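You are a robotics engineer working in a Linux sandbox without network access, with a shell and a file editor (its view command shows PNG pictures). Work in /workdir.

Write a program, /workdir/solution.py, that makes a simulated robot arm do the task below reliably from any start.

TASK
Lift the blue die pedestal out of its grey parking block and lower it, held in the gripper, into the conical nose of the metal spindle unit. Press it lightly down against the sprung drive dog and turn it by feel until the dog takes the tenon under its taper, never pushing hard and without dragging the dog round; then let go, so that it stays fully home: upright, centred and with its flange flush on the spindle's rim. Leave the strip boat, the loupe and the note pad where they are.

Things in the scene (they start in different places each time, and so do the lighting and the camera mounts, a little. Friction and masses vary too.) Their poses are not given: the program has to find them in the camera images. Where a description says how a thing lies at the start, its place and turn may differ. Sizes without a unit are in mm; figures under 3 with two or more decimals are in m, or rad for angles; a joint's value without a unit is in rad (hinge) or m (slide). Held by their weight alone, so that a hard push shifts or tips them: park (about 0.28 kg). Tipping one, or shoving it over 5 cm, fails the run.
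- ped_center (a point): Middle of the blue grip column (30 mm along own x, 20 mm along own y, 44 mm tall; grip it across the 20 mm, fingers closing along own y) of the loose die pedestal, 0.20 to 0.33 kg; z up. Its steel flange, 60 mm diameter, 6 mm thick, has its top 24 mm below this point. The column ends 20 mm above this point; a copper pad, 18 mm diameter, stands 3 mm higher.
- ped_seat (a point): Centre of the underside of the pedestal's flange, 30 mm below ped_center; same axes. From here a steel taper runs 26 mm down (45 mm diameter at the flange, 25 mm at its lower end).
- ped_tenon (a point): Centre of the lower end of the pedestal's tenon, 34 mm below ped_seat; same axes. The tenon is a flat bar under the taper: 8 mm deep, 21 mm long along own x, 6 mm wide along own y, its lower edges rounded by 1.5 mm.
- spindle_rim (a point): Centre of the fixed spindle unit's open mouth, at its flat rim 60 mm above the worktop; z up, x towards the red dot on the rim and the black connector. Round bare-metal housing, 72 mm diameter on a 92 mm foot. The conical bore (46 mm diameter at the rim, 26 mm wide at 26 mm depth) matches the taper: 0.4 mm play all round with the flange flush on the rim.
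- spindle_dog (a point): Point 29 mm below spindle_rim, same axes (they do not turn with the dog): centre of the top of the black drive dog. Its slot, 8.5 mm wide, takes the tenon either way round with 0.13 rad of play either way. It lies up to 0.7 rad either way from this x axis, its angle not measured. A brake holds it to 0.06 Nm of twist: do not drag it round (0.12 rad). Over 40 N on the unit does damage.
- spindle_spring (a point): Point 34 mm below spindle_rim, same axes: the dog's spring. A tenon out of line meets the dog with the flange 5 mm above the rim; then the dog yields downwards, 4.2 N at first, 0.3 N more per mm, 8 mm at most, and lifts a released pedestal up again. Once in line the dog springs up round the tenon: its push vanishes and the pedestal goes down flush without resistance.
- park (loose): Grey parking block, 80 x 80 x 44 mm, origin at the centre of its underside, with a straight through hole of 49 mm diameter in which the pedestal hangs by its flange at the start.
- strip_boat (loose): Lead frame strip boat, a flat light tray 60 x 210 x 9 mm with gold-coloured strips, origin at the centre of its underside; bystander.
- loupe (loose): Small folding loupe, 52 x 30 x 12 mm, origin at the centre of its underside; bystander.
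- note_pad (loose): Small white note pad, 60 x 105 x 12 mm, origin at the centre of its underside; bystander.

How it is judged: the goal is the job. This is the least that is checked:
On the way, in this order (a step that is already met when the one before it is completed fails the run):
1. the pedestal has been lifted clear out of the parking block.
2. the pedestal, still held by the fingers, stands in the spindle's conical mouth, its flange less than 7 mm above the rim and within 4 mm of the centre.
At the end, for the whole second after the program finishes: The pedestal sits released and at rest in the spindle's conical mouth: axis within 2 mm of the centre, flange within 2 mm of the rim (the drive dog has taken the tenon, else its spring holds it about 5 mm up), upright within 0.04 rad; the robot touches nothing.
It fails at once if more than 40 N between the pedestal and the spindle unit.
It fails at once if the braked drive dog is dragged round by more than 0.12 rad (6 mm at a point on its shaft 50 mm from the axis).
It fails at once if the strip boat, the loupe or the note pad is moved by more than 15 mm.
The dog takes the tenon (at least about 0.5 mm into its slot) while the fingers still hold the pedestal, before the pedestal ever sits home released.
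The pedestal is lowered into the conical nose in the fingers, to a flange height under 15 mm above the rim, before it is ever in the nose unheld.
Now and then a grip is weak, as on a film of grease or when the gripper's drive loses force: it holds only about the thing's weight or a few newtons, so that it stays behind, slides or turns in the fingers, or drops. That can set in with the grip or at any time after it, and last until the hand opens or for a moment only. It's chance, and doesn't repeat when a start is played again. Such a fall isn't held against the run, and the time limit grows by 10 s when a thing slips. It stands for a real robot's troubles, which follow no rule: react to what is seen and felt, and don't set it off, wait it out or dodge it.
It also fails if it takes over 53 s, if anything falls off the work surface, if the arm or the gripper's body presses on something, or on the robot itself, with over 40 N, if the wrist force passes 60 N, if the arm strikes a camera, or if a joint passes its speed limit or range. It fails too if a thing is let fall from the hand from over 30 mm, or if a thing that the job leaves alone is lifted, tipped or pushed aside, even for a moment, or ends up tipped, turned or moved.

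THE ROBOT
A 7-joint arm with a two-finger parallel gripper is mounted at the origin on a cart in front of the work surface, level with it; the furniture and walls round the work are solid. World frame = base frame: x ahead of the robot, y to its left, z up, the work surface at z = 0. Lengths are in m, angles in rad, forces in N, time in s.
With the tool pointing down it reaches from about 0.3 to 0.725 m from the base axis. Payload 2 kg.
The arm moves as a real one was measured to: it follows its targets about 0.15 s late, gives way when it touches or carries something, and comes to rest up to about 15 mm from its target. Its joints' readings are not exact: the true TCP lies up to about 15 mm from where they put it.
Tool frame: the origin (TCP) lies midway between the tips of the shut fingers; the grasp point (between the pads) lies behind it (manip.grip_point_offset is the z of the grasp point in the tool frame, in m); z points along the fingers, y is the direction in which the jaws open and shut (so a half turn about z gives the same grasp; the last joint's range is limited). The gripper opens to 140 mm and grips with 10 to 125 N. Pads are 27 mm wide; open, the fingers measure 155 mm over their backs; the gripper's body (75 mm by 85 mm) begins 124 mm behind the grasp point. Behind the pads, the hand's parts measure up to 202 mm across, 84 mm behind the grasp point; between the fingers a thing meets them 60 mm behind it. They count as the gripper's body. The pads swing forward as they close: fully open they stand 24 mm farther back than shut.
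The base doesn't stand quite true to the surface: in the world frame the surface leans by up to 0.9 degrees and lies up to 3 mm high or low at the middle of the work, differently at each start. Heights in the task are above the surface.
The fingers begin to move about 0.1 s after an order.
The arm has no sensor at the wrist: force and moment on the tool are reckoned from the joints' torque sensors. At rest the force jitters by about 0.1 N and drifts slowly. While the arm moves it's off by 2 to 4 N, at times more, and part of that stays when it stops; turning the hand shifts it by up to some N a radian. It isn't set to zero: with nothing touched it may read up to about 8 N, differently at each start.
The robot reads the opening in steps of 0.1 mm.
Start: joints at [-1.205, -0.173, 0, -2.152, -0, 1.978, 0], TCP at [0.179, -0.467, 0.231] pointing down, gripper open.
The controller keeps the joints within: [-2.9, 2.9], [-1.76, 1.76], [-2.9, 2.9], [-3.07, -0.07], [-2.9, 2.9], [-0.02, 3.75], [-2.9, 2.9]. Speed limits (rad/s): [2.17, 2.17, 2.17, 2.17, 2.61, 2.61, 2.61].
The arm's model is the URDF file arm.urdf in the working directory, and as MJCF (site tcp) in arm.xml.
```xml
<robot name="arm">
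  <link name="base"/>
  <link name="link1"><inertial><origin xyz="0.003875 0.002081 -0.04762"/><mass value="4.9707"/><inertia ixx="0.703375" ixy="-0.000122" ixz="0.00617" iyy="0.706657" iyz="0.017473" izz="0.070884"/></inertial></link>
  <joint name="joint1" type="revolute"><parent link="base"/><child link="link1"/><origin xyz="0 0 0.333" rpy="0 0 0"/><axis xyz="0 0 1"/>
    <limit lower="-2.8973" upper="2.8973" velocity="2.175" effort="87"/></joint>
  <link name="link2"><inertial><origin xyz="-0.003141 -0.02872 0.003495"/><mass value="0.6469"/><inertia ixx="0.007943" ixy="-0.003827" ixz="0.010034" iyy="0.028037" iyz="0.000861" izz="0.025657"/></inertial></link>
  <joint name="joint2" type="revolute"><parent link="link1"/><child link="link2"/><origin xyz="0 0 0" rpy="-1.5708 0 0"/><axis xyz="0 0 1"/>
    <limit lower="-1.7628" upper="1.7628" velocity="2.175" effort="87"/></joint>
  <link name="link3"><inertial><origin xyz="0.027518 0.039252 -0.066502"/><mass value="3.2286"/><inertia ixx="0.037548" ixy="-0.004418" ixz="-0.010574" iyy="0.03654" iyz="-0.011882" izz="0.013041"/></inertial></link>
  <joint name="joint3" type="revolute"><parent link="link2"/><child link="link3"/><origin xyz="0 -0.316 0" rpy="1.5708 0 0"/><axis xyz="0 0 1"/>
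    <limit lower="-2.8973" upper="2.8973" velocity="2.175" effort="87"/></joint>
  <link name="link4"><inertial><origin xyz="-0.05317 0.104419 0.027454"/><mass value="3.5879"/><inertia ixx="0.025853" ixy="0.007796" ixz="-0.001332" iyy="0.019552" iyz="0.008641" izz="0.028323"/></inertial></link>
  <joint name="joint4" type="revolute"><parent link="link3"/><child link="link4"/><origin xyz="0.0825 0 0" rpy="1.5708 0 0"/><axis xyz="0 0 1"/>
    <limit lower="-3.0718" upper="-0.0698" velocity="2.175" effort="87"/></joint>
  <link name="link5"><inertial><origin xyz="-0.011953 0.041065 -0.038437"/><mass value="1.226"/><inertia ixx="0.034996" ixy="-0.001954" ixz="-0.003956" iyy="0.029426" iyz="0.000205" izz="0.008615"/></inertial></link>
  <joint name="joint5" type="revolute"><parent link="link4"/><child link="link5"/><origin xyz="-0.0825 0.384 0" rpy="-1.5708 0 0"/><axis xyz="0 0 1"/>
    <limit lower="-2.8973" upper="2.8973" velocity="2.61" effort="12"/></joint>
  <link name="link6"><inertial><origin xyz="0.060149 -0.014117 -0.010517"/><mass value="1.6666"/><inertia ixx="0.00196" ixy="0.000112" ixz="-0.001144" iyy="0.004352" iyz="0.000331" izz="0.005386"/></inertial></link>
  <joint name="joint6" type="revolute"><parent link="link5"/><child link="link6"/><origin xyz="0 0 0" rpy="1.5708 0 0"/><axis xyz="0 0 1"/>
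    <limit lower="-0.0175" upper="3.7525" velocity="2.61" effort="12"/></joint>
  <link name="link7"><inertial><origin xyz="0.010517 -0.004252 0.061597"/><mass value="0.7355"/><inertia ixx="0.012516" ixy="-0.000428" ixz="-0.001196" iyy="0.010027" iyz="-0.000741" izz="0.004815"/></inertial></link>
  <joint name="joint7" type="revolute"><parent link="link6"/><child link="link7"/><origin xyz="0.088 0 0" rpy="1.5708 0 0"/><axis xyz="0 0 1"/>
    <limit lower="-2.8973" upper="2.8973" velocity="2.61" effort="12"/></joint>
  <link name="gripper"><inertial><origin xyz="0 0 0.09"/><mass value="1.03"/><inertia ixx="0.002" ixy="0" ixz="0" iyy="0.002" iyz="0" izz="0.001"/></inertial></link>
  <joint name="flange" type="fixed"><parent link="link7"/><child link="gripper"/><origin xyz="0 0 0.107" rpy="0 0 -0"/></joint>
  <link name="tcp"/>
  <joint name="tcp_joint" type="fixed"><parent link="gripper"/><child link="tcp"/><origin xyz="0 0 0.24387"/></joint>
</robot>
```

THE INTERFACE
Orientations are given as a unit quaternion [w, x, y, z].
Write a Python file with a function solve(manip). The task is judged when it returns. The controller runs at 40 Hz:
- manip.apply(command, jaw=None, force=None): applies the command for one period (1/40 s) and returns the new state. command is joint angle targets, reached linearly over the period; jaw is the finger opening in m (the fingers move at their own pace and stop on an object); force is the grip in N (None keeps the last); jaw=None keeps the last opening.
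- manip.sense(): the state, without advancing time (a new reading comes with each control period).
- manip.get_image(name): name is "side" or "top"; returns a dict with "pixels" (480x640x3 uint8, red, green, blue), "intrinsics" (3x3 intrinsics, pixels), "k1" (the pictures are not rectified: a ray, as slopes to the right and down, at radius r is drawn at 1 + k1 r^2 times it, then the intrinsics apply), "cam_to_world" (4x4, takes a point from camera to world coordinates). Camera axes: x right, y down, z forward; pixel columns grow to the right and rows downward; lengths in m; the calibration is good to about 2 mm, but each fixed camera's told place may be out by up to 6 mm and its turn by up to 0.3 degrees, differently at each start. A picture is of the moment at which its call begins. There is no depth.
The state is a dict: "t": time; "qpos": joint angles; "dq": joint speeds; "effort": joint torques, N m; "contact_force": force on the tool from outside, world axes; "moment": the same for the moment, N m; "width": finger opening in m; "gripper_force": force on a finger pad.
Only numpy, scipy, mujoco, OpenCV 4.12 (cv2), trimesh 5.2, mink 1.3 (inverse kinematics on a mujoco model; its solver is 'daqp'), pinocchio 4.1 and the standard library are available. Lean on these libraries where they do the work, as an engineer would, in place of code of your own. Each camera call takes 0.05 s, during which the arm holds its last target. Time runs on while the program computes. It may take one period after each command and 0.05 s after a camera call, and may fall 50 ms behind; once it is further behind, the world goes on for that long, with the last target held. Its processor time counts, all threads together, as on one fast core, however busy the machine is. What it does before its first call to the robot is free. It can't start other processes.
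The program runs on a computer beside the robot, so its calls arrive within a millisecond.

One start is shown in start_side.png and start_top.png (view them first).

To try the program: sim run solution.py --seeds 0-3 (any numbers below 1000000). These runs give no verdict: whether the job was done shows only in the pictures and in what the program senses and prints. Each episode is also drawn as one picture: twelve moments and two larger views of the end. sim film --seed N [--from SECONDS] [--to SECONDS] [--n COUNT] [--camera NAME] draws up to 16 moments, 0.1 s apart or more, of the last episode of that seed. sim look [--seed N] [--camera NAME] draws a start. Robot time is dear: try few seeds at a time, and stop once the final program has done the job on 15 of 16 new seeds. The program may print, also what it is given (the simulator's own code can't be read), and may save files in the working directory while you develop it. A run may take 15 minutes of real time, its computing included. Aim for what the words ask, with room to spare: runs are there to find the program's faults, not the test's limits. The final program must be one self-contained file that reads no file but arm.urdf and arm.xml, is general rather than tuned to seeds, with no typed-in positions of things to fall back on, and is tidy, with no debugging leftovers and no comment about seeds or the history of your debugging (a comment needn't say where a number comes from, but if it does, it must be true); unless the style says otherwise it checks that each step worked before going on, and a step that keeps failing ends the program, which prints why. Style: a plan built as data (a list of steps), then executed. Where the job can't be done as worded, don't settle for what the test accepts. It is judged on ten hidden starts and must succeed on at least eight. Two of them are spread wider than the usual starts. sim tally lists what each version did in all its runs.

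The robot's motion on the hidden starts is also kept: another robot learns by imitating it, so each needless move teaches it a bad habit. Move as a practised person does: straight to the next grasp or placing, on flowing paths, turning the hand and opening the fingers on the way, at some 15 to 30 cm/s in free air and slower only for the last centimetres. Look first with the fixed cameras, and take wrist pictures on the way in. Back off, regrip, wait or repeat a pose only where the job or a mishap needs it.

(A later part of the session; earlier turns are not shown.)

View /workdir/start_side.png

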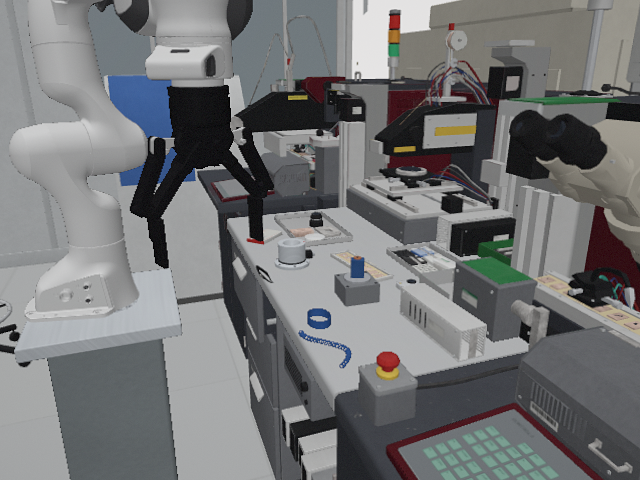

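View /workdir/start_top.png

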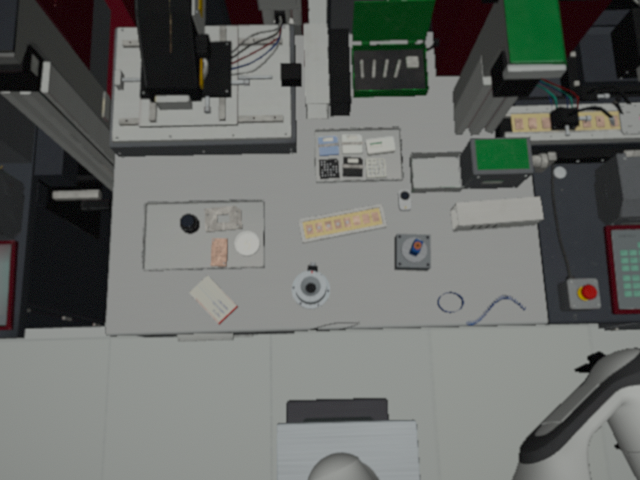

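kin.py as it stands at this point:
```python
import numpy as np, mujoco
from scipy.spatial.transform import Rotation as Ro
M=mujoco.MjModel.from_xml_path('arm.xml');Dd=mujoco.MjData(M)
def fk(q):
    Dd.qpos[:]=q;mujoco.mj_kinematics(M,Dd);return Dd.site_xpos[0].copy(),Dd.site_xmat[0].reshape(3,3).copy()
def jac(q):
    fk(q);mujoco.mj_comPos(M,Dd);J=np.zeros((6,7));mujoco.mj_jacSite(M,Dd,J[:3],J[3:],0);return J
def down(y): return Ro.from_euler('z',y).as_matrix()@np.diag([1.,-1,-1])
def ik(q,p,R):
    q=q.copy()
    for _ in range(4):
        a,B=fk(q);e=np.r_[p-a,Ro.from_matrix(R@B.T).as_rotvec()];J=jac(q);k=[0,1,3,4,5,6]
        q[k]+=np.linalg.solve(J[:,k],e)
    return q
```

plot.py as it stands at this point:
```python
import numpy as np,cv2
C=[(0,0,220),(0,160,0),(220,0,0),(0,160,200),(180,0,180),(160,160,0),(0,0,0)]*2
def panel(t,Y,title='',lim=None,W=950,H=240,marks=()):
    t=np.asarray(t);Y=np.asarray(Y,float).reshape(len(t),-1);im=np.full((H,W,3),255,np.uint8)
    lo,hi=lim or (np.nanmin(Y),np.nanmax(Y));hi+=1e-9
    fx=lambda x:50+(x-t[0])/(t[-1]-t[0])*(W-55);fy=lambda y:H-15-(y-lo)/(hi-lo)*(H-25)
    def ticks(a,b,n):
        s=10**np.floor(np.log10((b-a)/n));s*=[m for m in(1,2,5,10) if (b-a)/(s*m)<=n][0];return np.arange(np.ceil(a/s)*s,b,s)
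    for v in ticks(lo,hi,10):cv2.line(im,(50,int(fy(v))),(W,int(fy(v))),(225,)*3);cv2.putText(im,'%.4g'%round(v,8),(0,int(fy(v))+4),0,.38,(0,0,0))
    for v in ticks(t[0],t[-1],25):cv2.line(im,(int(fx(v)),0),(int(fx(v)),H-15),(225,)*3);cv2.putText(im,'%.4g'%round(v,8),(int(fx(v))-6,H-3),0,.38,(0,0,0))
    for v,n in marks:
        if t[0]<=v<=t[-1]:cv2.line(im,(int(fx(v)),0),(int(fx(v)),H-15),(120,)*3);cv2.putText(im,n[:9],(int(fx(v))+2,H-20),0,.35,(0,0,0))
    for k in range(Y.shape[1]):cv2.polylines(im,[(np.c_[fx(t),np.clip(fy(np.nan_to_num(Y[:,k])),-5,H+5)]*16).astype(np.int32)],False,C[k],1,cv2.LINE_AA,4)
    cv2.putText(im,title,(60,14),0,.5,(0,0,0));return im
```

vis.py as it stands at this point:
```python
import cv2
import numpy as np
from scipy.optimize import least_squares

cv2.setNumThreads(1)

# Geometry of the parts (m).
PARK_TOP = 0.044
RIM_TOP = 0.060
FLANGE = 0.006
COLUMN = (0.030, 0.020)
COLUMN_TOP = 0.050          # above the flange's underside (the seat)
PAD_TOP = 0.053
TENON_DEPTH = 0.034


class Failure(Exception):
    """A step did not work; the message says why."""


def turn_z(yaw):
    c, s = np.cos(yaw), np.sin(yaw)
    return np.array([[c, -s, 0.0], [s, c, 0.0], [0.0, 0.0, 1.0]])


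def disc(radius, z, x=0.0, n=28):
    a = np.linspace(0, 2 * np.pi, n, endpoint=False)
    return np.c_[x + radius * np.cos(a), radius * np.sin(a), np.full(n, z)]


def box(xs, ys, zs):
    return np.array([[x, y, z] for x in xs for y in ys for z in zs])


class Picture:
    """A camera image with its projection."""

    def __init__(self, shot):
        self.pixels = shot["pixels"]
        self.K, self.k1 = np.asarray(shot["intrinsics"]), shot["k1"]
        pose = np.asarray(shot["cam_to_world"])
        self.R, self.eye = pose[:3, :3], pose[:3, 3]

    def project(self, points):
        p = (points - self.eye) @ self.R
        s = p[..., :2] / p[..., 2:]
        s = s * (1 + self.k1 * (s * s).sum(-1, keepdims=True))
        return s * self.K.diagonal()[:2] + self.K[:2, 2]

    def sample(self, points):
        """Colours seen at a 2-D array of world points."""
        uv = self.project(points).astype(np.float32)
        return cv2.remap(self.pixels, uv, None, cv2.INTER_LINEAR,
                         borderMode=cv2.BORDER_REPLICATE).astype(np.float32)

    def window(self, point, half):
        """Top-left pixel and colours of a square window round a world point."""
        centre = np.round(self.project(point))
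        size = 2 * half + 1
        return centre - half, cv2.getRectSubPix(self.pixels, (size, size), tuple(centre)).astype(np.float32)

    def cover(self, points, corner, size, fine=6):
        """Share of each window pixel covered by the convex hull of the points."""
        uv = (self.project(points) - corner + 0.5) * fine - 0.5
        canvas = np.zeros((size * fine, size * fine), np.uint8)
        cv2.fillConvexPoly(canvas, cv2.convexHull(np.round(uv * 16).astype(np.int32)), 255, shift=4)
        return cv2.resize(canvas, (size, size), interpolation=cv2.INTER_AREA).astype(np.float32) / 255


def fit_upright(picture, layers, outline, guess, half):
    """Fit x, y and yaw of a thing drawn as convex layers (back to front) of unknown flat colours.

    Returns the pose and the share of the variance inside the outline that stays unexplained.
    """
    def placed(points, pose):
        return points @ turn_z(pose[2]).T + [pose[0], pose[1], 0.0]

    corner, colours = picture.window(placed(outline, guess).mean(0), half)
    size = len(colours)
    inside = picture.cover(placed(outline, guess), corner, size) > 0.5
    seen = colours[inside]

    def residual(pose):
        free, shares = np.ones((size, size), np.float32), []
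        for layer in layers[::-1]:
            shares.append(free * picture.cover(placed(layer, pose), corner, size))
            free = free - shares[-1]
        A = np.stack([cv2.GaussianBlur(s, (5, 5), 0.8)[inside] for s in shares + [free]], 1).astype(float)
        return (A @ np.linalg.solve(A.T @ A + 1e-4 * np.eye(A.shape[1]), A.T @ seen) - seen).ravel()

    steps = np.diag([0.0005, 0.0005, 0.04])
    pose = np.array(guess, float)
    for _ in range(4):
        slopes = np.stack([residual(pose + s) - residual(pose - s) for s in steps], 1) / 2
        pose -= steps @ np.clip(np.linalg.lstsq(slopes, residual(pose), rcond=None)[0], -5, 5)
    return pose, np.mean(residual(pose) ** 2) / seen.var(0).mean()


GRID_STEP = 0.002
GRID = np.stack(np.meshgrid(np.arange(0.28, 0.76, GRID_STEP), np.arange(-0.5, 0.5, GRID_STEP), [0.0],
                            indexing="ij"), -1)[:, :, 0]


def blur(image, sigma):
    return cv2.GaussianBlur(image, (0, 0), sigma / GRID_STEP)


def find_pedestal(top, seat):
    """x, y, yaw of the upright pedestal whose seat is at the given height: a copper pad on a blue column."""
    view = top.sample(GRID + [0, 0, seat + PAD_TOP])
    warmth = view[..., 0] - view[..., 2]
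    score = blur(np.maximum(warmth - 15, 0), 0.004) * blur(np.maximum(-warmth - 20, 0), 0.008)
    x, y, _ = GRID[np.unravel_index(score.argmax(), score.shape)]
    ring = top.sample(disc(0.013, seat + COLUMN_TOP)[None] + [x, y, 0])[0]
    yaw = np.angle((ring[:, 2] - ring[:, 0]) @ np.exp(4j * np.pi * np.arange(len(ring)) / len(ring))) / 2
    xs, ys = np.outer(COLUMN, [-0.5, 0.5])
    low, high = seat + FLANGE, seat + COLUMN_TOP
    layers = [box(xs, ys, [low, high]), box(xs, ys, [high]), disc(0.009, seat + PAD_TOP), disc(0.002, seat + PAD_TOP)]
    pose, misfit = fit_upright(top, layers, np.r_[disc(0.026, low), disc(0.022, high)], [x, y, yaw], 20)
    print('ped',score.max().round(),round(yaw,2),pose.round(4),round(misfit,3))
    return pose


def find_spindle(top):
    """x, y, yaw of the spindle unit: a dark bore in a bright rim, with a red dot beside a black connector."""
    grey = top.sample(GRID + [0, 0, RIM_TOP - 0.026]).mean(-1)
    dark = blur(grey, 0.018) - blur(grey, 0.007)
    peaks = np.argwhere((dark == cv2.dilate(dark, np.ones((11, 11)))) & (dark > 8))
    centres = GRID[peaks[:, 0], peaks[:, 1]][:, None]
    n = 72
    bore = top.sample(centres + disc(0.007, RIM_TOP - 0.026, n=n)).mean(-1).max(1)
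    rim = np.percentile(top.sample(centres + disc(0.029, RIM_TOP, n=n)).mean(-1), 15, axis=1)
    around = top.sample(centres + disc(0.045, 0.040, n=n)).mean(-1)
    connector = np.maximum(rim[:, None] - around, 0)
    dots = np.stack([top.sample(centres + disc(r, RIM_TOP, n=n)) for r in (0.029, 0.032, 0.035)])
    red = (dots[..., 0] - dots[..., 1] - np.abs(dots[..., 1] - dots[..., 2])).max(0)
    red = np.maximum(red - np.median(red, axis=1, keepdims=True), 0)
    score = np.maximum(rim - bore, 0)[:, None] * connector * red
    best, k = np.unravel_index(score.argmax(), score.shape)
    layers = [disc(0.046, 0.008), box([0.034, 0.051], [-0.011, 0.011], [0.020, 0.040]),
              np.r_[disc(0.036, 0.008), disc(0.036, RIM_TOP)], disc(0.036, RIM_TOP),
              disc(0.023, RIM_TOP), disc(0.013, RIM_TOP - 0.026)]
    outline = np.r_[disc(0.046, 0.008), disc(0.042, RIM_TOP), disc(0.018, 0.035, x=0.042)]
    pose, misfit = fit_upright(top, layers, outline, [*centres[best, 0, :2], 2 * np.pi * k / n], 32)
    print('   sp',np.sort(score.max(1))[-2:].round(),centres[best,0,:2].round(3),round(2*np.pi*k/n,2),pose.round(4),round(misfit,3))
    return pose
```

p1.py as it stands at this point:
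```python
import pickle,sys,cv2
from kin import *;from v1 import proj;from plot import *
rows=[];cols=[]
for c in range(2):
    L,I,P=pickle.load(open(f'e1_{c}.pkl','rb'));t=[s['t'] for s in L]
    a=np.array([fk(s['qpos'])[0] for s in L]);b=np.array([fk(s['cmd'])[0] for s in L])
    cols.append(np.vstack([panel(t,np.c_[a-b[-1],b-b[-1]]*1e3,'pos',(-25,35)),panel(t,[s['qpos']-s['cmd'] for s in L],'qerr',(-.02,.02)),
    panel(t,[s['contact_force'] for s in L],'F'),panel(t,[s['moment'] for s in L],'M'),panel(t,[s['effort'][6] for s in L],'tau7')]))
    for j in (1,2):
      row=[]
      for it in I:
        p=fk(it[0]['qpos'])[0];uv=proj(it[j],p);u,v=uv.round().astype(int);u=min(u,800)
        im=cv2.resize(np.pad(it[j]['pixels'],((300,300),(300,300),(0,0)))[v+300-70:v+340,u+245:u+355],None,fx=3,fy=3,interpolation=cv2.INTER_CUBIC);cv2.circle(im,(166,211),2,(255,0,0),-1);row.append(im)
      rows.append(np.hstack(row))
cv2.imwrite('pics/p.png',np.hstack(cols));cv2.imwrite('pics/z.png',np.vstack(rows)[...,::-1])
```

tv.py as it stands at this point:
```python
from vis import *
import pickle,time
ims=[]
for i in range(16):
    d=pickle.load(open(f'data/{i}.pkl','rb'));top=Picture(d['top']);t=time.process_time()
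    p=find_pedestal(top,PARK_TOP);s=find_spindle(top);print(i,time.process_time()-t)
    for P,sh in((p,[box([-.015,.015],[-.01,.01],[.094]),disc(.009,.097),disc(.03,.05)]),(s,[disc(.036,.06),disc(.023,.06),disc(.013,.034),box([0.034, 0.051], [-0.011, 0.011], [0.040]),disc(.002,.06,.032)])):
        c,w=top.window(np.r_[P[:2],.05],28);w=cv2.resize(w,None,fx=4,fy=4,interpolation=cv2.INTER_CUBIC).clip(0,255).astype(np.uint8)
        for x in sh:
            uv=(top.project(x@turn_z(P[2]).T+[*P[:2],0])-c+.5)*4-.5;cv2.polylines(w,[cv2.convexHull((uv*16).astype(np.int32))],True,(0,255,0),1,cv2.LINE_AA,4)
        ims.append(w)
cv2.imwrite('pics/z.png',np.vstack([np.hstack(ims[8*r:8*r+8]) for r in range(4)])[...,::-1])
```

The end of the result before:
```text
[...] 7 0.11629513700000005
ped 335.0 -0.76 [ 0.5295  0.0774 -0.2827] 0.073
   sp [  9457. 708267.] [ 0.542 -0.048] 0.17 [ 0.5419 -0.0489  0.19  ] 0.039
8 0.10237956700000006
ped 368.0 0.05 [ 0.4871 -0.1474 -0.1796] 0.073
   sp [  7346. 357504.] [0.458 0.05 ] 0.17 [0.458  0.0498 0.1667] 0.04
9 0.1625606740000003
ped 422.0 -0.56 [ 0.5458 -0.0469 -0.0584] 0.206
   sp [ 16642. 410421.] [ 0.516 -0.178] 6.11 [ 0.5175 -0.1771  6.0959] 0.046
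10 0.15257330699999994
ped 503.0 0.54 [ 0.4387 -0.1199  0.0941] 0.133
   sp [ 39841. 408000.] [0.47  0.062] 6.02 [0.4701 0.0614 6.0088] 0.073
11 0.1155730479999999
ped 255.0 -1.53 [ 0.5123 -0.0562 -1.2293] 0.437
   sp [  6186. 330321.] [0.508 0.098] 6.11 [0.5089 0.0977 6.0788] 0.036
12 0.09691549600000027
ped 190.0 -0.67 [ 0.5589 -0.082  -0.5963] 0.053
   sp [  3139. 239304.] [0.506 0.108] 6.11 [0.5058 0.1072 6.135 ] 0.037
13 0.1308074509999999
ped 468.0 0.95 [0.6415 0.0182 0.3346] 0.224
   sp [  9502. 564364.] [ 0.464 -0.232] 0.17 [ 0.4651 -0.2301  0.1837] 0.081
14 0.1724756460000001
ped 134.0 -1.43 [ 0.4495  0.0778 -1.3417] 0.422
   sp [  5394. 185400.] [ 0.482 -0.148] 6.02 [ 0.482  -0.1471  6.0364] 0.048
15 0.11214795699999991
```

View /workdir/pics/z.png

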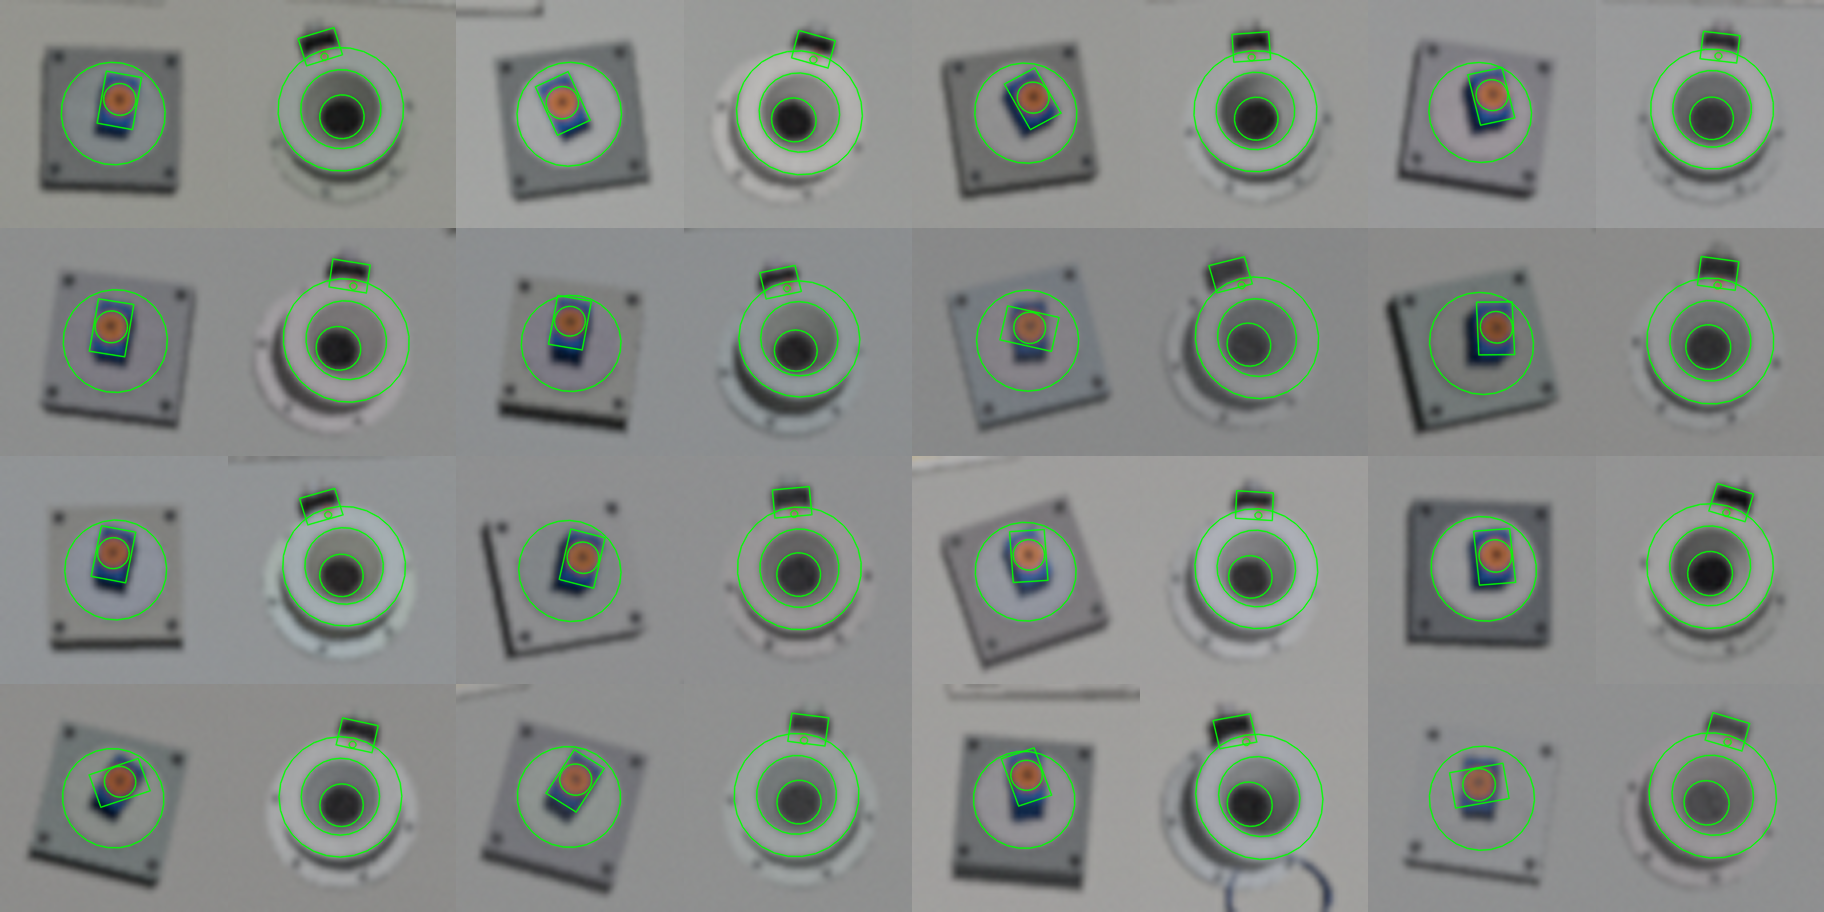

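```bash
cd /workdir; python3 - <<'E'
s=open('vis.py').read()
s=s.replace("def fit_upright(picture, layers, outline, guess, half):","def fit_upright(picture, layers, outline, guesses, half):")
s=s.replace("placed(outline, guess)","placed(outline, guesses[0])")
s=s.replace("pose = np.array(guess, float)\n    for _ in range(4):","pose = np.array(min(guesses, key=lambda g: np.sum(residual(g) ** 2)), float)\n    for _ in range(5):")
a=s.index("    ring = top.sample(disc(0.013");b=s.index("    xs, ys = np.outer")
s=s[:a]+"""    near = np.linalg.norm(GRID - [x, y, 0], axis=-1) < 0.014
    x, y, _ = np.average(GRID[near], axis=0, weights=np.maximum(warmth[near], 1e-6))
    guesses = [[x, y, yaw] for yaw in np.linspace(-np.pi / 2, np.pi / 2, 12, endpoint=False)]
"""+s[b:]
s=s.replace("[x, y, yaw], 20)","guesses, 20)").replace("round(yaw,2),","").replace("[*centres[best, 0, :2], 2 * np.pi * k / n], 32","[[*centres[best, 0, :2], 2 * np.pi * k / n]], 32").replace("from scipy.optimize import least_squares\n","")
s+='''

def best_shift(score):
    """Sub-pixel place of the score's peak, measured from the middle of the array."""
    v, u = np.unravel_index(score[1:-1, 1:-1].argmax(), np.subtract(score.shape, 2))
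    patch = score[v:v + 3, u:u + 3].astype(float)
    between = [0.5 * (a - c) / min(a - 2 * b + c, -1e-9) for a, b, c in (patch[1], patch[:, 1])]
    return np.array([u + 1, v + 1]) + np.clip(between, -1, 1) - (len(score) - 1) / 2


def column_shift(side, seat, R, reach=9):
    """Pixels by which the blue column is seen away from where it is expected."""
    xs, ys = np.outer(COLUMN, [-0.5, 0.5])
    corner, colours = side.window(seat + R @ [0, 0, 0.028], 20 + reach)
    shape = side.cover(seat + box(xs, ys, [FLANGE, COLUMN_TOP]) @ R.T, corner + reach, 41)
    shape *= 1 - side.cover(seat + np.r_[disc(0.009, COLUMN_TOP), disc(0.009, PAD_TOP)] @ R.T, corner + reach, 41)
    score = cv2.matchTemplate(np.maximum(colours[..., 2] - colours[..., 0], 0), shape, cv2.TM_CCOEFF_NORMED)
    return best_shift(score), score.max()


def finger_points(tcp, R, width):
    """Corners of the lower parts of the two fingers."""
    tip = np.sqrt(0.1 ** 2 - (width / 2 - 0.005) ** 2) - 0.1
    xs = [-0.0135, 0.0135]
    finger = np.r_[box(xs, width / 2 + np.array([0, 0.0075]), [tip]),
                   box(xs, width / 2 + np.array([0, 0.014]), [tip - 0.055])]
    return [tcp + (finger * [1, side, 1]) @ R.T for side in (1, -1)]


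def finger_shift(side, empty, tcp, R, width, reach=14):
    """Pixels by which the black fingers are seen away from where the joints put them.

    `empty` is a picture from the same camera with the hand elsewhere.
    """
    half = 30
    middle = tcp + [0, 0, -0.015]
    corner, colours = side.window(middle, half + reach)
    seen, behind = colours.mean(-1), empty.window(middle, half + reach)[1].mean(-1)
    shape = np.maximum(*[side.cover(f, corner + reach, 2 * half + 1) for f in finger_points(tcp, R, width)])
    top_row = int(side.project(tcp + [0, 0, 0.035])[1] - corner[1] - reach)
    contrast = behind - np.percentile(seen, 3)
    gain = contrast * (behind - seen)
    score = 2 * cv2.matchTemplate(gain, shape, cv2.TM_CCORR) - cv2.matchTemplate(contrast ** 2, shape ** 2, cv2.TM_CCORR)
    return best_shift(score), score.max()
'''
open('vis.py','w').write(s)
E
OMP_NUM_THREADS=1 python3 tv.py | grep ped
cat > tf.py <<'E'
from vis import *
import pickle,time
from kin import fk
rows=[]
for c in range(2):
    L,I,P=pickle.load(open(f'e1_{c}.pkl','rb'));row=[]
    p=find_pedestal(Picture(I[0][1]),PARK_TOP);e=Picture(I[0][2])
    for s,_,sd in I[1:]:
        sd=Picture(sd);tcp,R=fk(s['qpos']);t=time.process_time();sh,sc=finger_shift(sd,e,tcp,R,s['width'])
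        print(sh.round(2),sc,column_shift(sd,np.r_[p[:2],PARK_TOP],turn_z(p[2])),time.process_time()-t,s['width'])
        cn,w=sd.window(tcp,32);w=cv2.resize(w,None,fx=6,fy=6,interpolation=cv2.INTER_NEAREST).astype(np.uint8)
        for f in finger_points(tcp,R,s['width']):
            uv=(sd.project(f)+sh-cn+.5)*6-.5;cv2.polylines(w,[cv2.convexHull((uv*16).astype(np.int32))],True,(0,255,0),1,cv2.LINE_AA,4)
        row.append(w)
    rows.append(np.hstack(row))
cv2.imwrite('pics/z.png',np.vstack(rows)[...,::-1])
E
OMP_NUM_THREADS=1 python3 tf.py
```

View /workdir/pics/z.png

```text
ped 446.0 [ 0.507  -0.0522 -0.2006] 0.073
ped 489.0 [0.4498 0.1651 0.4366] 0.07
ped 384.0 [ 0.5033 -0.0966  0.4472] 0.099
ped 520.0 [ 0.5309 -0.1604  0.1284] 0.107
ped 403.0 [ 0.5099  0.1067 -0.2326] 0.056
ped 390.0 [ 0.6262  0.0437 -0.2215] 0.071
ped 101.0 [0.4785 0.0124 0.0898] 0.037
ped 397.0 [ 0.5109 -0.1944  0.0053] 0.083
ped 335.0 [ 0.5302  0.0775 -0.283 ] 0.065
ped 368.0 [ 0.4873 -0.1476 -0.1796] 0.067
ped 422.0 [ 0.5462 -0.047   0.2259] 0.087
ped 503.0 [ 0.4397 -0.1208  0.0486] 0.113
ped 255.0 [ 0.5134 -0.0563 -0.522 ] 0.072
ped 190.0 [ 0.5593 -0.0821 -0.5934] 0.063
ped 468.0 [0.6427 0.0177 0.0512] 0.102
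ped 134.0 [ 0.4509  0.0782 -0.0139] 0.052
ped 446.0 [ 0.507  -0.0522 -0.2006] 0.073
[0.92 1.97] 1.1882002e+07 (array([4.41059278, 1.6893479 ]), np.float32(0.9469038)) 0.01872966499999995 0.059998
[-0.26  2.1 ] 4.6863615e+06 (array([4.41135261, 1.68704022]), np.float32(0.9467651)) 0.013949263999999961 0.059998
[-0.26 -7.07] 7.880876e+06 (array([4.41004699, 1.68891757]), np.float32(0.9465001)) 0.01404525599999995 0.059998
[-0.65  1.35] 8.307469e+06 (array([4.40810176, 1.68908608]), np.float32(0.9470901)) 0.015194502999999915 0.059998
[ 0.24 -5.04] 5.9409375e+06 (array([4.41168964, 1.69325298]), np.float32(0.94676375)) 0.012643893000000017 0.059998
ped 489.0 [0.4498 0.1651 0.4366] 0.07
[ -1.48 -14.  ] 2.2374568e+06 (array([-2.27821549, -0.69031423]), np.float32(0.9246881)) 0.015739645000000024 0.059998
[ -0.83 -14.  ] 1.789739e+06 (array([-2.28499644, -0.69110483]), np.float32(0.92435116)) 0.011692712999999966 0.059998
[-2.7   1.75] 1.1391776e+06 (array([-2.27122749, -0.69217841]), np.float32(0.92498296)) 0.012310798999999983 0.059998
[-3.47  1.82] 959286.25 (array([-2.28485118, -0.69264931]), np.float32(0.92474145)) 0.014262832000000003 0.059998
[-2.97  1.78] 660259.8 (array([-2.2873305 , -0.69321927]), np.float32(0.92401314)) 0.016069380999999883 0.059998
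```

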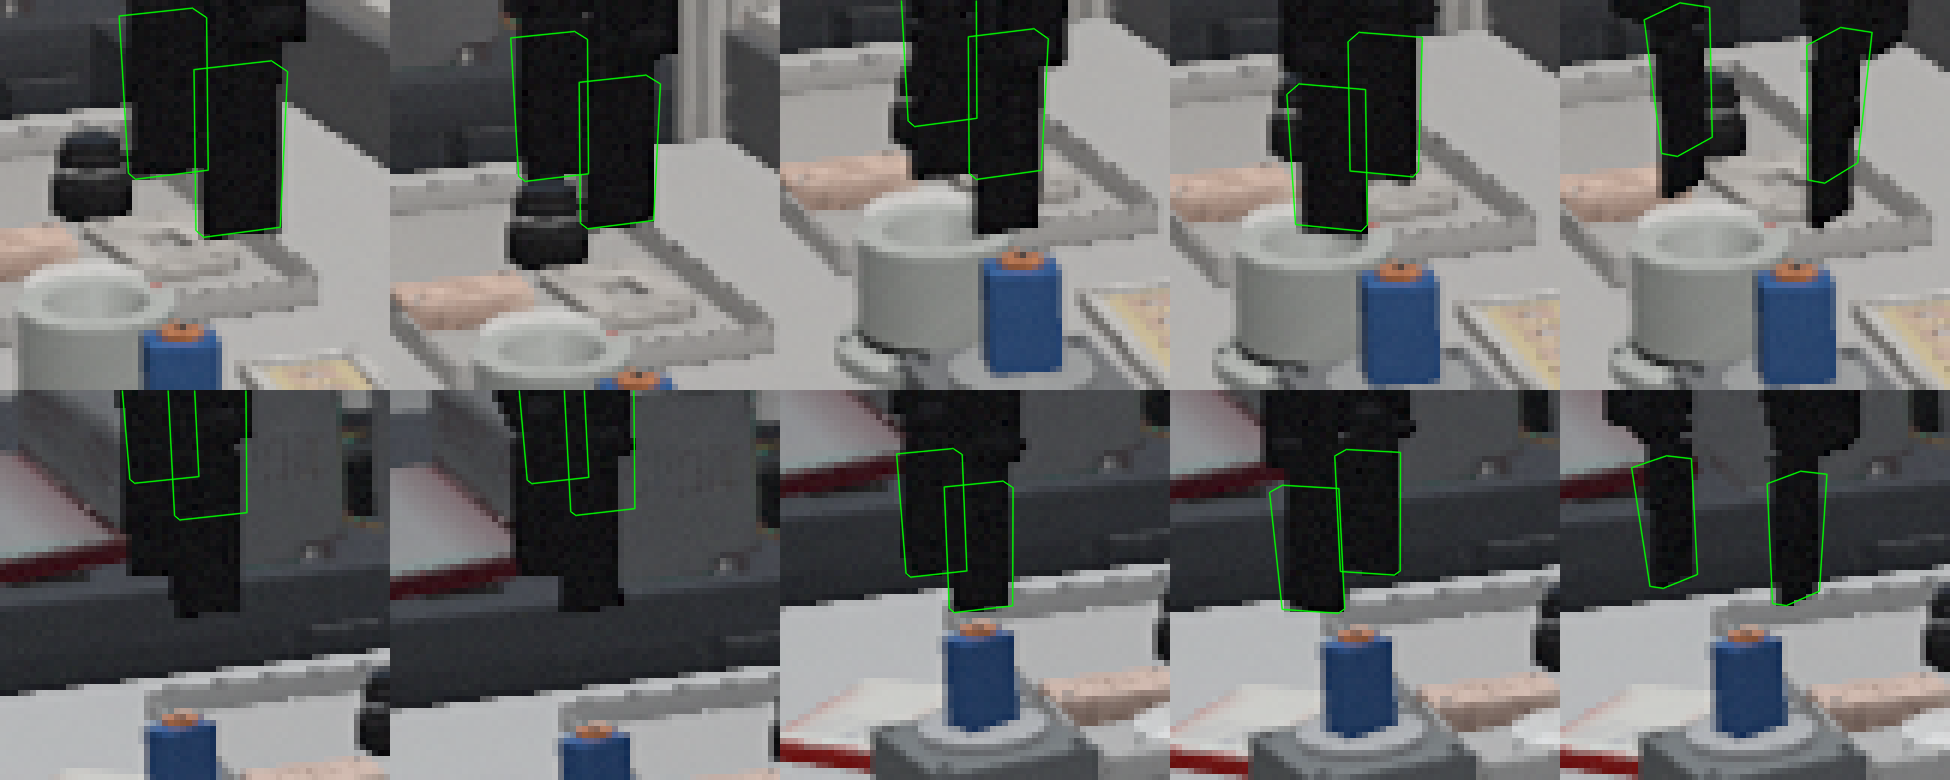

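```bash
cd /workdir; python3 - <<'E'
s=open('vis.py').read()
a=s.index("    top_row = ")
s=s[:a]+'''    template = (2 * shape - 1) * cv2.dilate(shape, np.ones((7, 7)))
    template[:int(side.project(tcp + [0, 0, 0.035])[1] - corner[1] - reach)] = 0
    contrast = np.maximum(behind - np.percentile(seen, 3), 1)
    darkened = np.clip(2 * (behind - seen) / contrast - 1, -1, 1) * np.minimum(contrast / 25, 1) ** 2
    score = cv2.matchTemplate(darkened.astype(np.float32), template, cv2.TM_CCORR) / np.abs(template).sum()
    return best_shift(score), score.max()
'''
s=s.replace("[0, 0.014]","[0, 0.010]")
open('vis.py','w').write(s)
E
OMP_NUM_THREADS=1 python3 tf.py
cat > ctl.py <<'E'


DT = 0.025
LAG = 0.15
DEAD_BAND = np.array([0.010, 0.004, 0.008, 0.008, 0.010, 0.018, 0.018])


def pointing_down(yaw):
    return turn_z(yaw) @ np.diag([1.0, -1.0, -1.0])


def ease(u, ramp=0.35):
    """Progress along a move whose speed rises and falls on cosine ramps."""
    u = min(max(u, 0.0), 1.0)
    if u > 0.5:
        return 1 - ease(1 - u, ramp)
    covered = u / 2 - ramp * np.sin(np.pi * u / ramp) / (2 * np.pi) if u < ramp else u - ramp / 2
    return covered / (1 - ramp)


class Arm:
    """Moves the downward-pointing tool through x, y, z, yaw, as a sum of overlapping smooth moves."""

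    def __init__(self, manip):
        self.manip = manip
        self.model = mujoco.MjModel.from_xml_path("arm.xml")
        self.solver = mink.Configuration(self.model)
        self.measured = mink.Configuration(self.model)
        self.task = mink.FrameTask("tcp", "site", position_cost=1.0, orientation_cost=1.0)
        self.posture = mink.PostureTask(self.model, cost=[0, 0, 0.02, 0, 0, 0, 0])
        self.posture.set_target(np.zeros(7))
        self.forces = deque(maxlen=40)
        self.read(manip.sense())
        self.solver.update(self.state["qpos"])
        self.reference = self.pose.copy()
        self.moves = []
        self.trim = np.zeros(6)
        self.friction = np.zeros(7)
        self.speed = np.zeros(7)
        self.firm = np.ones(6)
        self.jaw, self.grip = None, None

    def read(self, state):
        self.state = state
        self.measured.update(state["qpos"])
        site = self.measured.data.site("tcp")
        self.R = site.xmat.reshape(3, 3).copy()
        self.pose = np.r_[site.xpos, np.arctan2(self.R[1, 0], self.R[0, 0])]
        self.forces.append(state["contact_force"])

    def force(self, samples=4):
        return np.mean(list(self.forces)[-samples:], axis=0)

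    @property
    def goal(self):
        return self.reference + sum((m.change * (1 - ease(m.time / m.duration)) for m in self.moves), np.zeros(4))

    def add(self, change, duration, delay=0.0):
        self.moves.append(SimpleNamespace(change=np.asarray(change, float), duration=duration, time=-delay))

    def run(self, until=lambda: False):
        while self.moves:
            self.tick()
            if until():
                return True
        return False

    def tick(self, velocity=(0, 0, 0, 0)):
        error = np.r_[self.reference[:3] - self.pose[:3],
                      Rotation.from_matrix(pointing_down(self.reference[3]) @ self.R.T).as_rotvec()]
        self.reference += np.asarray(velocity) * DT
        for m in self.moves:
            self.reference += m.change * (ease((m.time + DT) / m.duration) - ease(m.time / m.duration))
            m.time += DT
        self.moves = [m for m in self.moves if m.time < m.duration]
        before = self.solver.q
        self.task.set_target(mink.SE3.from_rotation_and_translation(
            mink.SO3.from_matrix(pointing_down(self.reference[3])), self.reference[:3]))
        for _ in range(2):
            self.solver.integrate_inplace(mink.solve_ik(self.solver, [self.task, self.posture], DT, "daqp", 1e-9), DT)
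        q = self.solver.q
        self.speed += 0.5 * ((q - before) / DT - self.speed)
        self.friction += np.minimum(np.abs(self.speed) * DT / 0.002, 0.3) * (np.sign(self.speed) * DEAD_BAND - self.friction)
        self.trim += self.firm * 2.5 * DT * np.clip(error, -np.repeat([0.004, 0.02], 3), np.repeat([0.004, 0.02], 3))
        J = np.zeros((6, 7))
        mujoco.mj_jacSite(self.model, self.solver.data, J[:3], J[3:], self.model.site("tcp").id)
        command = q + 0.8*LAG * self.speed + self.friction + np.linalg.pinv(J) @ (self.trim + 0.7 * self.firm * error)
        self.read(self.manip.apply(command, jaw=self.jaw, force=self.grip))

    def look(self, name):
        return Picture(self.manip.get_image(name))
E
cat > job.py <<'E'

def mark(n): pass

def solve(manip):
    arm=Arm(manip); global ARM; ARM=arm
    top,empty=arm.look('top'),arm.look('side')
    ped=find_pedestal(top,PARK_TOP); sp=find_spindle(top); sp[2]=(sp[2]+np.pi)%(2*np.pi)-np.pi
    seat=np.r_[ped[:2],PARK_TOP]; G=0.015
    arm.jaw=.064
    goal=np.r_[ped[:2],PARK_TOP+G,ped[2]]
    d=(goal-arm.reference)*[1,1,0,1]; T=np.linalg.norm(d[:2])/.22
    mark('go');arm.add(d,T); arm.add([0,0,.135-arm.reference[2],0],1.6,T-1.3)
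    arm.run(lambda: arm.reference[2]<.14)
    side=arm.look('side');mark('look')
    fs,q1=finger_shift(side,empty,arm.pose[:3],arm.R,arm.state['width']);cs,q2=column_shift(side,seat,turn_z(ped[2]))
    p=arm.pose[:3];H=np.stack([side.project(p+e)-side.project(p) for e in np.eye(3)*1e-3],1)/1e-3
    C=np.diag([.007,.007,.005])**2;K=C@H.T@np.linalg.inv(H@C@H.T+np.eye(2)*.3**2)
    off=K@(cs-fs);C=C-K@H@C;print('side',fs,cs,q1,q2,off*1e3)
    arm.add(np.r_[off[:2],0,0],.6);arm.add([0,0,goal[2]+off[2]-arm.goal[2],0],1.2)
    arm.run();mark('close')
    for _ in range(10):arm.tick()
    f0=arm.force(5);ax=turn_z(ped[2])[:,1];hit=False;arm.grip=40;p0=arm.pose[:3].copy()
    while arm.jaw>.015:
        arm.jaw-=.04*DT;arm.tick()
        f=(arm.force(2)-f0)@ax
        if not hit and abs(f)>.6:
            hit=True;mark('hit');w=arm.state['width'];e=-np.sign(f)*max(0,w-.02)/2*-1
            print('hit',w,f,arm.state['gripper_force'])
            sh=C@ax/(ax@C@ax+.001**2)*e;off=off+sh;arm.add(np.r_[sh,0],max(.2,2*abs(e)/.04))
    arm.jaw=0;arm.run()
    for _ in range(10):arm.tick()
    print('off',off*1e3,arm.state['width'],arm.state['gripper_force']);off=arm.pose[:3]-goal[:3];print(off*1e3);arm.look('side')
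    mark('lift')
    yaw=min((sp[2]-.9,sp[2]+.9),key=lambda a:abs(a-ped[2]));sgn=np.sign(sp[2]-yaw)
    home=np.r_[sp[:2],RIM_TOP+G]+off
    d=np.r_[home[:2],0,yaw]-arm.reference*[1,1,0,1];T=max(1.2,np.linalg.norm(d[:2])/.18)
    arm.add([0,0,.075,0],1.0);arm.add(d,T,.6);arm.add([0,0,-.015,0],.6,T+.3);arm.run();arm.look('side')
    mark('down')
    for _ in range(16):arm.tick((0,0,-.03,0))
    f0=arm.force(16);arm.firm[:2]=0;arm.firm[2]=0
    while (arm.force()-f0)[2]<12 and arm.reference[2]>home[2]-.04:arm.tick((0,0,-.025 if arm.pose[2]>home[2]+.018 else -.012,0))
    mark('seat');print('seat err',(arm.pose[:3]-home)*1e3,arm.force()-f0);zf=arm.pose[2];arm.look('side')
    for _ in range(10):arm.tick()
    mark('back')
    while arm.pose[2]<zf+.002:arm.tick((0,0,.015,0))
    for _ in range(10):arm.tick()
    mark('turn');f1=arm.force(8);z1=arm.pose[2];print(f1-f0,z1-zf)
    while sgn*(arm.reference[3]-sp[2])<.75:
        arm.tick((0,0,0,.3*sgn))
        if (arm.force(6)-f1)[2]<-3 or arm.pose[2]<z1-.0015:break
    mark('found');print('dog',arm.pose[3]-sp[2])
    for _ in range(20):arm.tick()
    while (arm.force()-f0)[2]<4:arm.tick((0,0,-.012,0))
    mark('open');arm.jaw=.06
    for _ in range(20):arm.tick()
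    arm.add([0,0,.1,0],1);arm.run();arm.look('side')
E
cat > harness.py <<'E'

import pickle as _pk, os as _os
_solve=solve
class _W:
    def __init__(s,m):s.m=m;s.L=[];s.I=[];s.M=[];s.grip_point_offset=m.grip_point_offset
    def sense(s):return s.m.sense()
    def apply(s,c,jaw=None,force=None):
        r=s.m.apply(c,jaw=jaw,force=force);s.L.append(dict(r,cmd=np.array(c),jaw=jaw,ref=_A[0].reference.copy(),pose=_A[0].pose.copy()));return r
    def get_image(s,n):
        st=s.m.sense();r=s.m.get_image(n);s.I.append((n,st,r));return r
_A=[];_i=Arm.__init__
def _init(self,*a):_i(self,*a);_A.append(self)
Arm.__init__=_init
def mark(n):_w.M.append((_w.m.sense()['t'],n))
def solve(manip):
    global _w;_w=_W(manip);np.set_printoptions(precision=3,suppress=True)
    try:_solve(_w)
    finally:
        n=len(_os.listdir('logs'));print('log',n);_pk.dump((_w.L,_w.I,_w.M),open('logs/%d.pkl'%n,'wb'))
E
mkdir -p logs
cat > mk.sh <<'E'
(echo "from collections import deque
from types import SimpleNamespace
import mink, mujoco
from scipy.spatial.transform import Rotation"; cat vis.py ctl.py job.py harness.py) > dev.py
E
cat > pl.py <<'E'
import pickle,sys
from kin import *;from plot import *
cols=[]
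for a in sys.argv[1:]:
    n,*r=a.split(':');L,I,Mk=pickle.load(open(f'logs/{n}.pkl','rb'))
    def tt(x):
        try:return float(x)
        except:return [t for t,m in Mk if m.startswith(x)][0]-.3
    if r:L=[s for s in L if tt(r[0])<=s['t']<=tt(r[1])]
    t=[s['t'] for s in L];P=[fk(s['qpos']) for s in L];p=np.array([x[0] for x in P]);ref=np.array([s['ref'] for s in L]);yaw=np.array([np.arctan2(x[1][1,0],x[1][0,0]) for x in P]);tilt=np.array([x[1][:2,2] for x in P])
    W=1900//len(sys.argv[1:]);k=dict(W=W,marks=Mk,H=200);z0=p[:,2].min();c=p[p[:,2].argmin()]
    cols.append(np.vstack([panel(t,np.c_[p-c,ref[:,2]-z0]*1e3,f'{n} pos',(-8,20),**k),panel(t,(p-ref[:,:3])*1e3,'err',**k),panel(t,np.c_[tilt,yaw-ref[:,3]],'tilt,yawerr',(-.04,.04),**k),
      panel(t,[s['contact_force'] for s in L],'F',**dict(k,H=300)),panel(t,np.c_[yaw,[s['moment'][2] for s in L]],'yaw, Mz',**k),panel(t,[[s['width']*1e3,s['gripper_force'],(s['jaw'] or 0)*1e3] for s in L],'w gf',**k)]))
cv2.imwrite('pics/p.png',np.hstack(cols))
E
sh mk.sh; sim run dev.py --seeds 0-1; python3 pl.py 0 1
```

View /workdir/pics/p.png

```text
ped 446.0 [ 0.507  -0.0522 -0.2006] 0.073
[1.18 2.2 ] 0.8636201 (array([4.41059278, 1.6893479 ]), np.float32(0.9469038)) 0.014245551999999995 0.059998
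[-0.04  2.23] 0.7948738 (array([4.41135261, 1.68704022]), np.float32(0.9467651)) 0.012842720999999946 0.059998
[-0.23  2.24] 0.774334 (array([4.41004699, 1.68891757]), np.float32(0.9465001)) 0.013232183999999814 0.059998
[-0.26  2.39] 0.7590796 (array([4.40810176, 1.68908608]), np.float32(0.9470901)) 0.012482120999999902 0.059998
[-0.14  1.94] 0.725051 (array([4.41168964, 1.69325298]), np.float32(0.94676375)) 0.013390216000000121 0.059998
ped 489.0 [0.4498 0.1651 0.4366] 0.07
[-1.87  2.26] 0.5681122 (array([-2.27821549, -0.69031423]), np.float32(0.9246881)) 0.013472746999999785 0.059998
[-2.66  2.66] 0.38194445 (array([-2.28499644, -0.69110483]), np.float32(0.92435116)) 0.013682776999999868 0.059998
[-2.73  1.93] 0.64679354 (array([-2.27122749, -0.69217841]), np.float32(0.92498296)) 0.012782446000000114 0.059998
[-2.81  2.05] 0.55080426 (array([-2.28485118, -0.69264931]), np.float32(0.92474145)) 0.01391495999999992 0.059998
[-2.89  1.99] 0.49386114 (array([-2.2873305 , -0.69321927]), np.float32(0.92401314)) 0.01384692700000012 0.059998
seed 0: ran (20.69 s, 0.09 s of it while the program computed)
  peaks (forces smoothed over 0.04 s; joint_speed as a share of its limit): {'wrist_N': 12.92, 'joint_speed': 0.46}
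  printed:
    ped 489.0 [0.45  0.165 0.437] 0.07
       sp [ 38161. 514250.] [ 0.49  -0.114] 5.93 [ 0.491 -0.114  5.997] 0.045
    side [-2.452  1.873] [-2.285 -0.69 ] 0.50634456 0.9243685 [1.663 2.865 6.136]
    hit 0.064059 -0.8633242375695219 0.0
    off [ -5.372 -23.801  13.284] 0.018471 38.96494925022125
    [ -7.382 -29.268  13.564]
    seat err [-0.414  0.806 23.377] [-1.755 -0.781 12.697]
    [-1.048 -0.166 -2.023] 0.003863966928554091
    dog -0.756086266503665
    log 1
seed 1: ran (19.84 s, 0.19 s of it while the program computed)
  peaks (forces smoothed over 0.04 s; joint_speed as a share of its limit): {'wrist_N': 11.87, 'joint_speed': 0.46}
  printed:
    ped 446.0 [ 0.507 -0.052 -0.201] 0.073
       sp [ 13761. 604687.] [0.52  0.086] 0.26 [0.52  0.086 0.285] 0.038
    side [-0.06   2.634] [4.409 1.688] 0.79925674 0.94726706 [10.287 -2.614  1.685]
    hit 0.064059 -0.9799770995377654 0.0
    off [  2.751 -22.999   8.995] 0.018602 38.888946175575256
    [  1.099 -24.674  10.083]
    seat err [ 4.123 12.082 -0.226] [ 2.068  3.725 12.076]
    [-0.658  0.609  3.667] 0.0033213684147482825
    dog 0.24704368133583288
    log 0
seed 0 drawn, picture: /workdir/pics/film_22_0.png
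seed 1 drawn, picture: /workdir/pics/film_22_1.png
2 run
```

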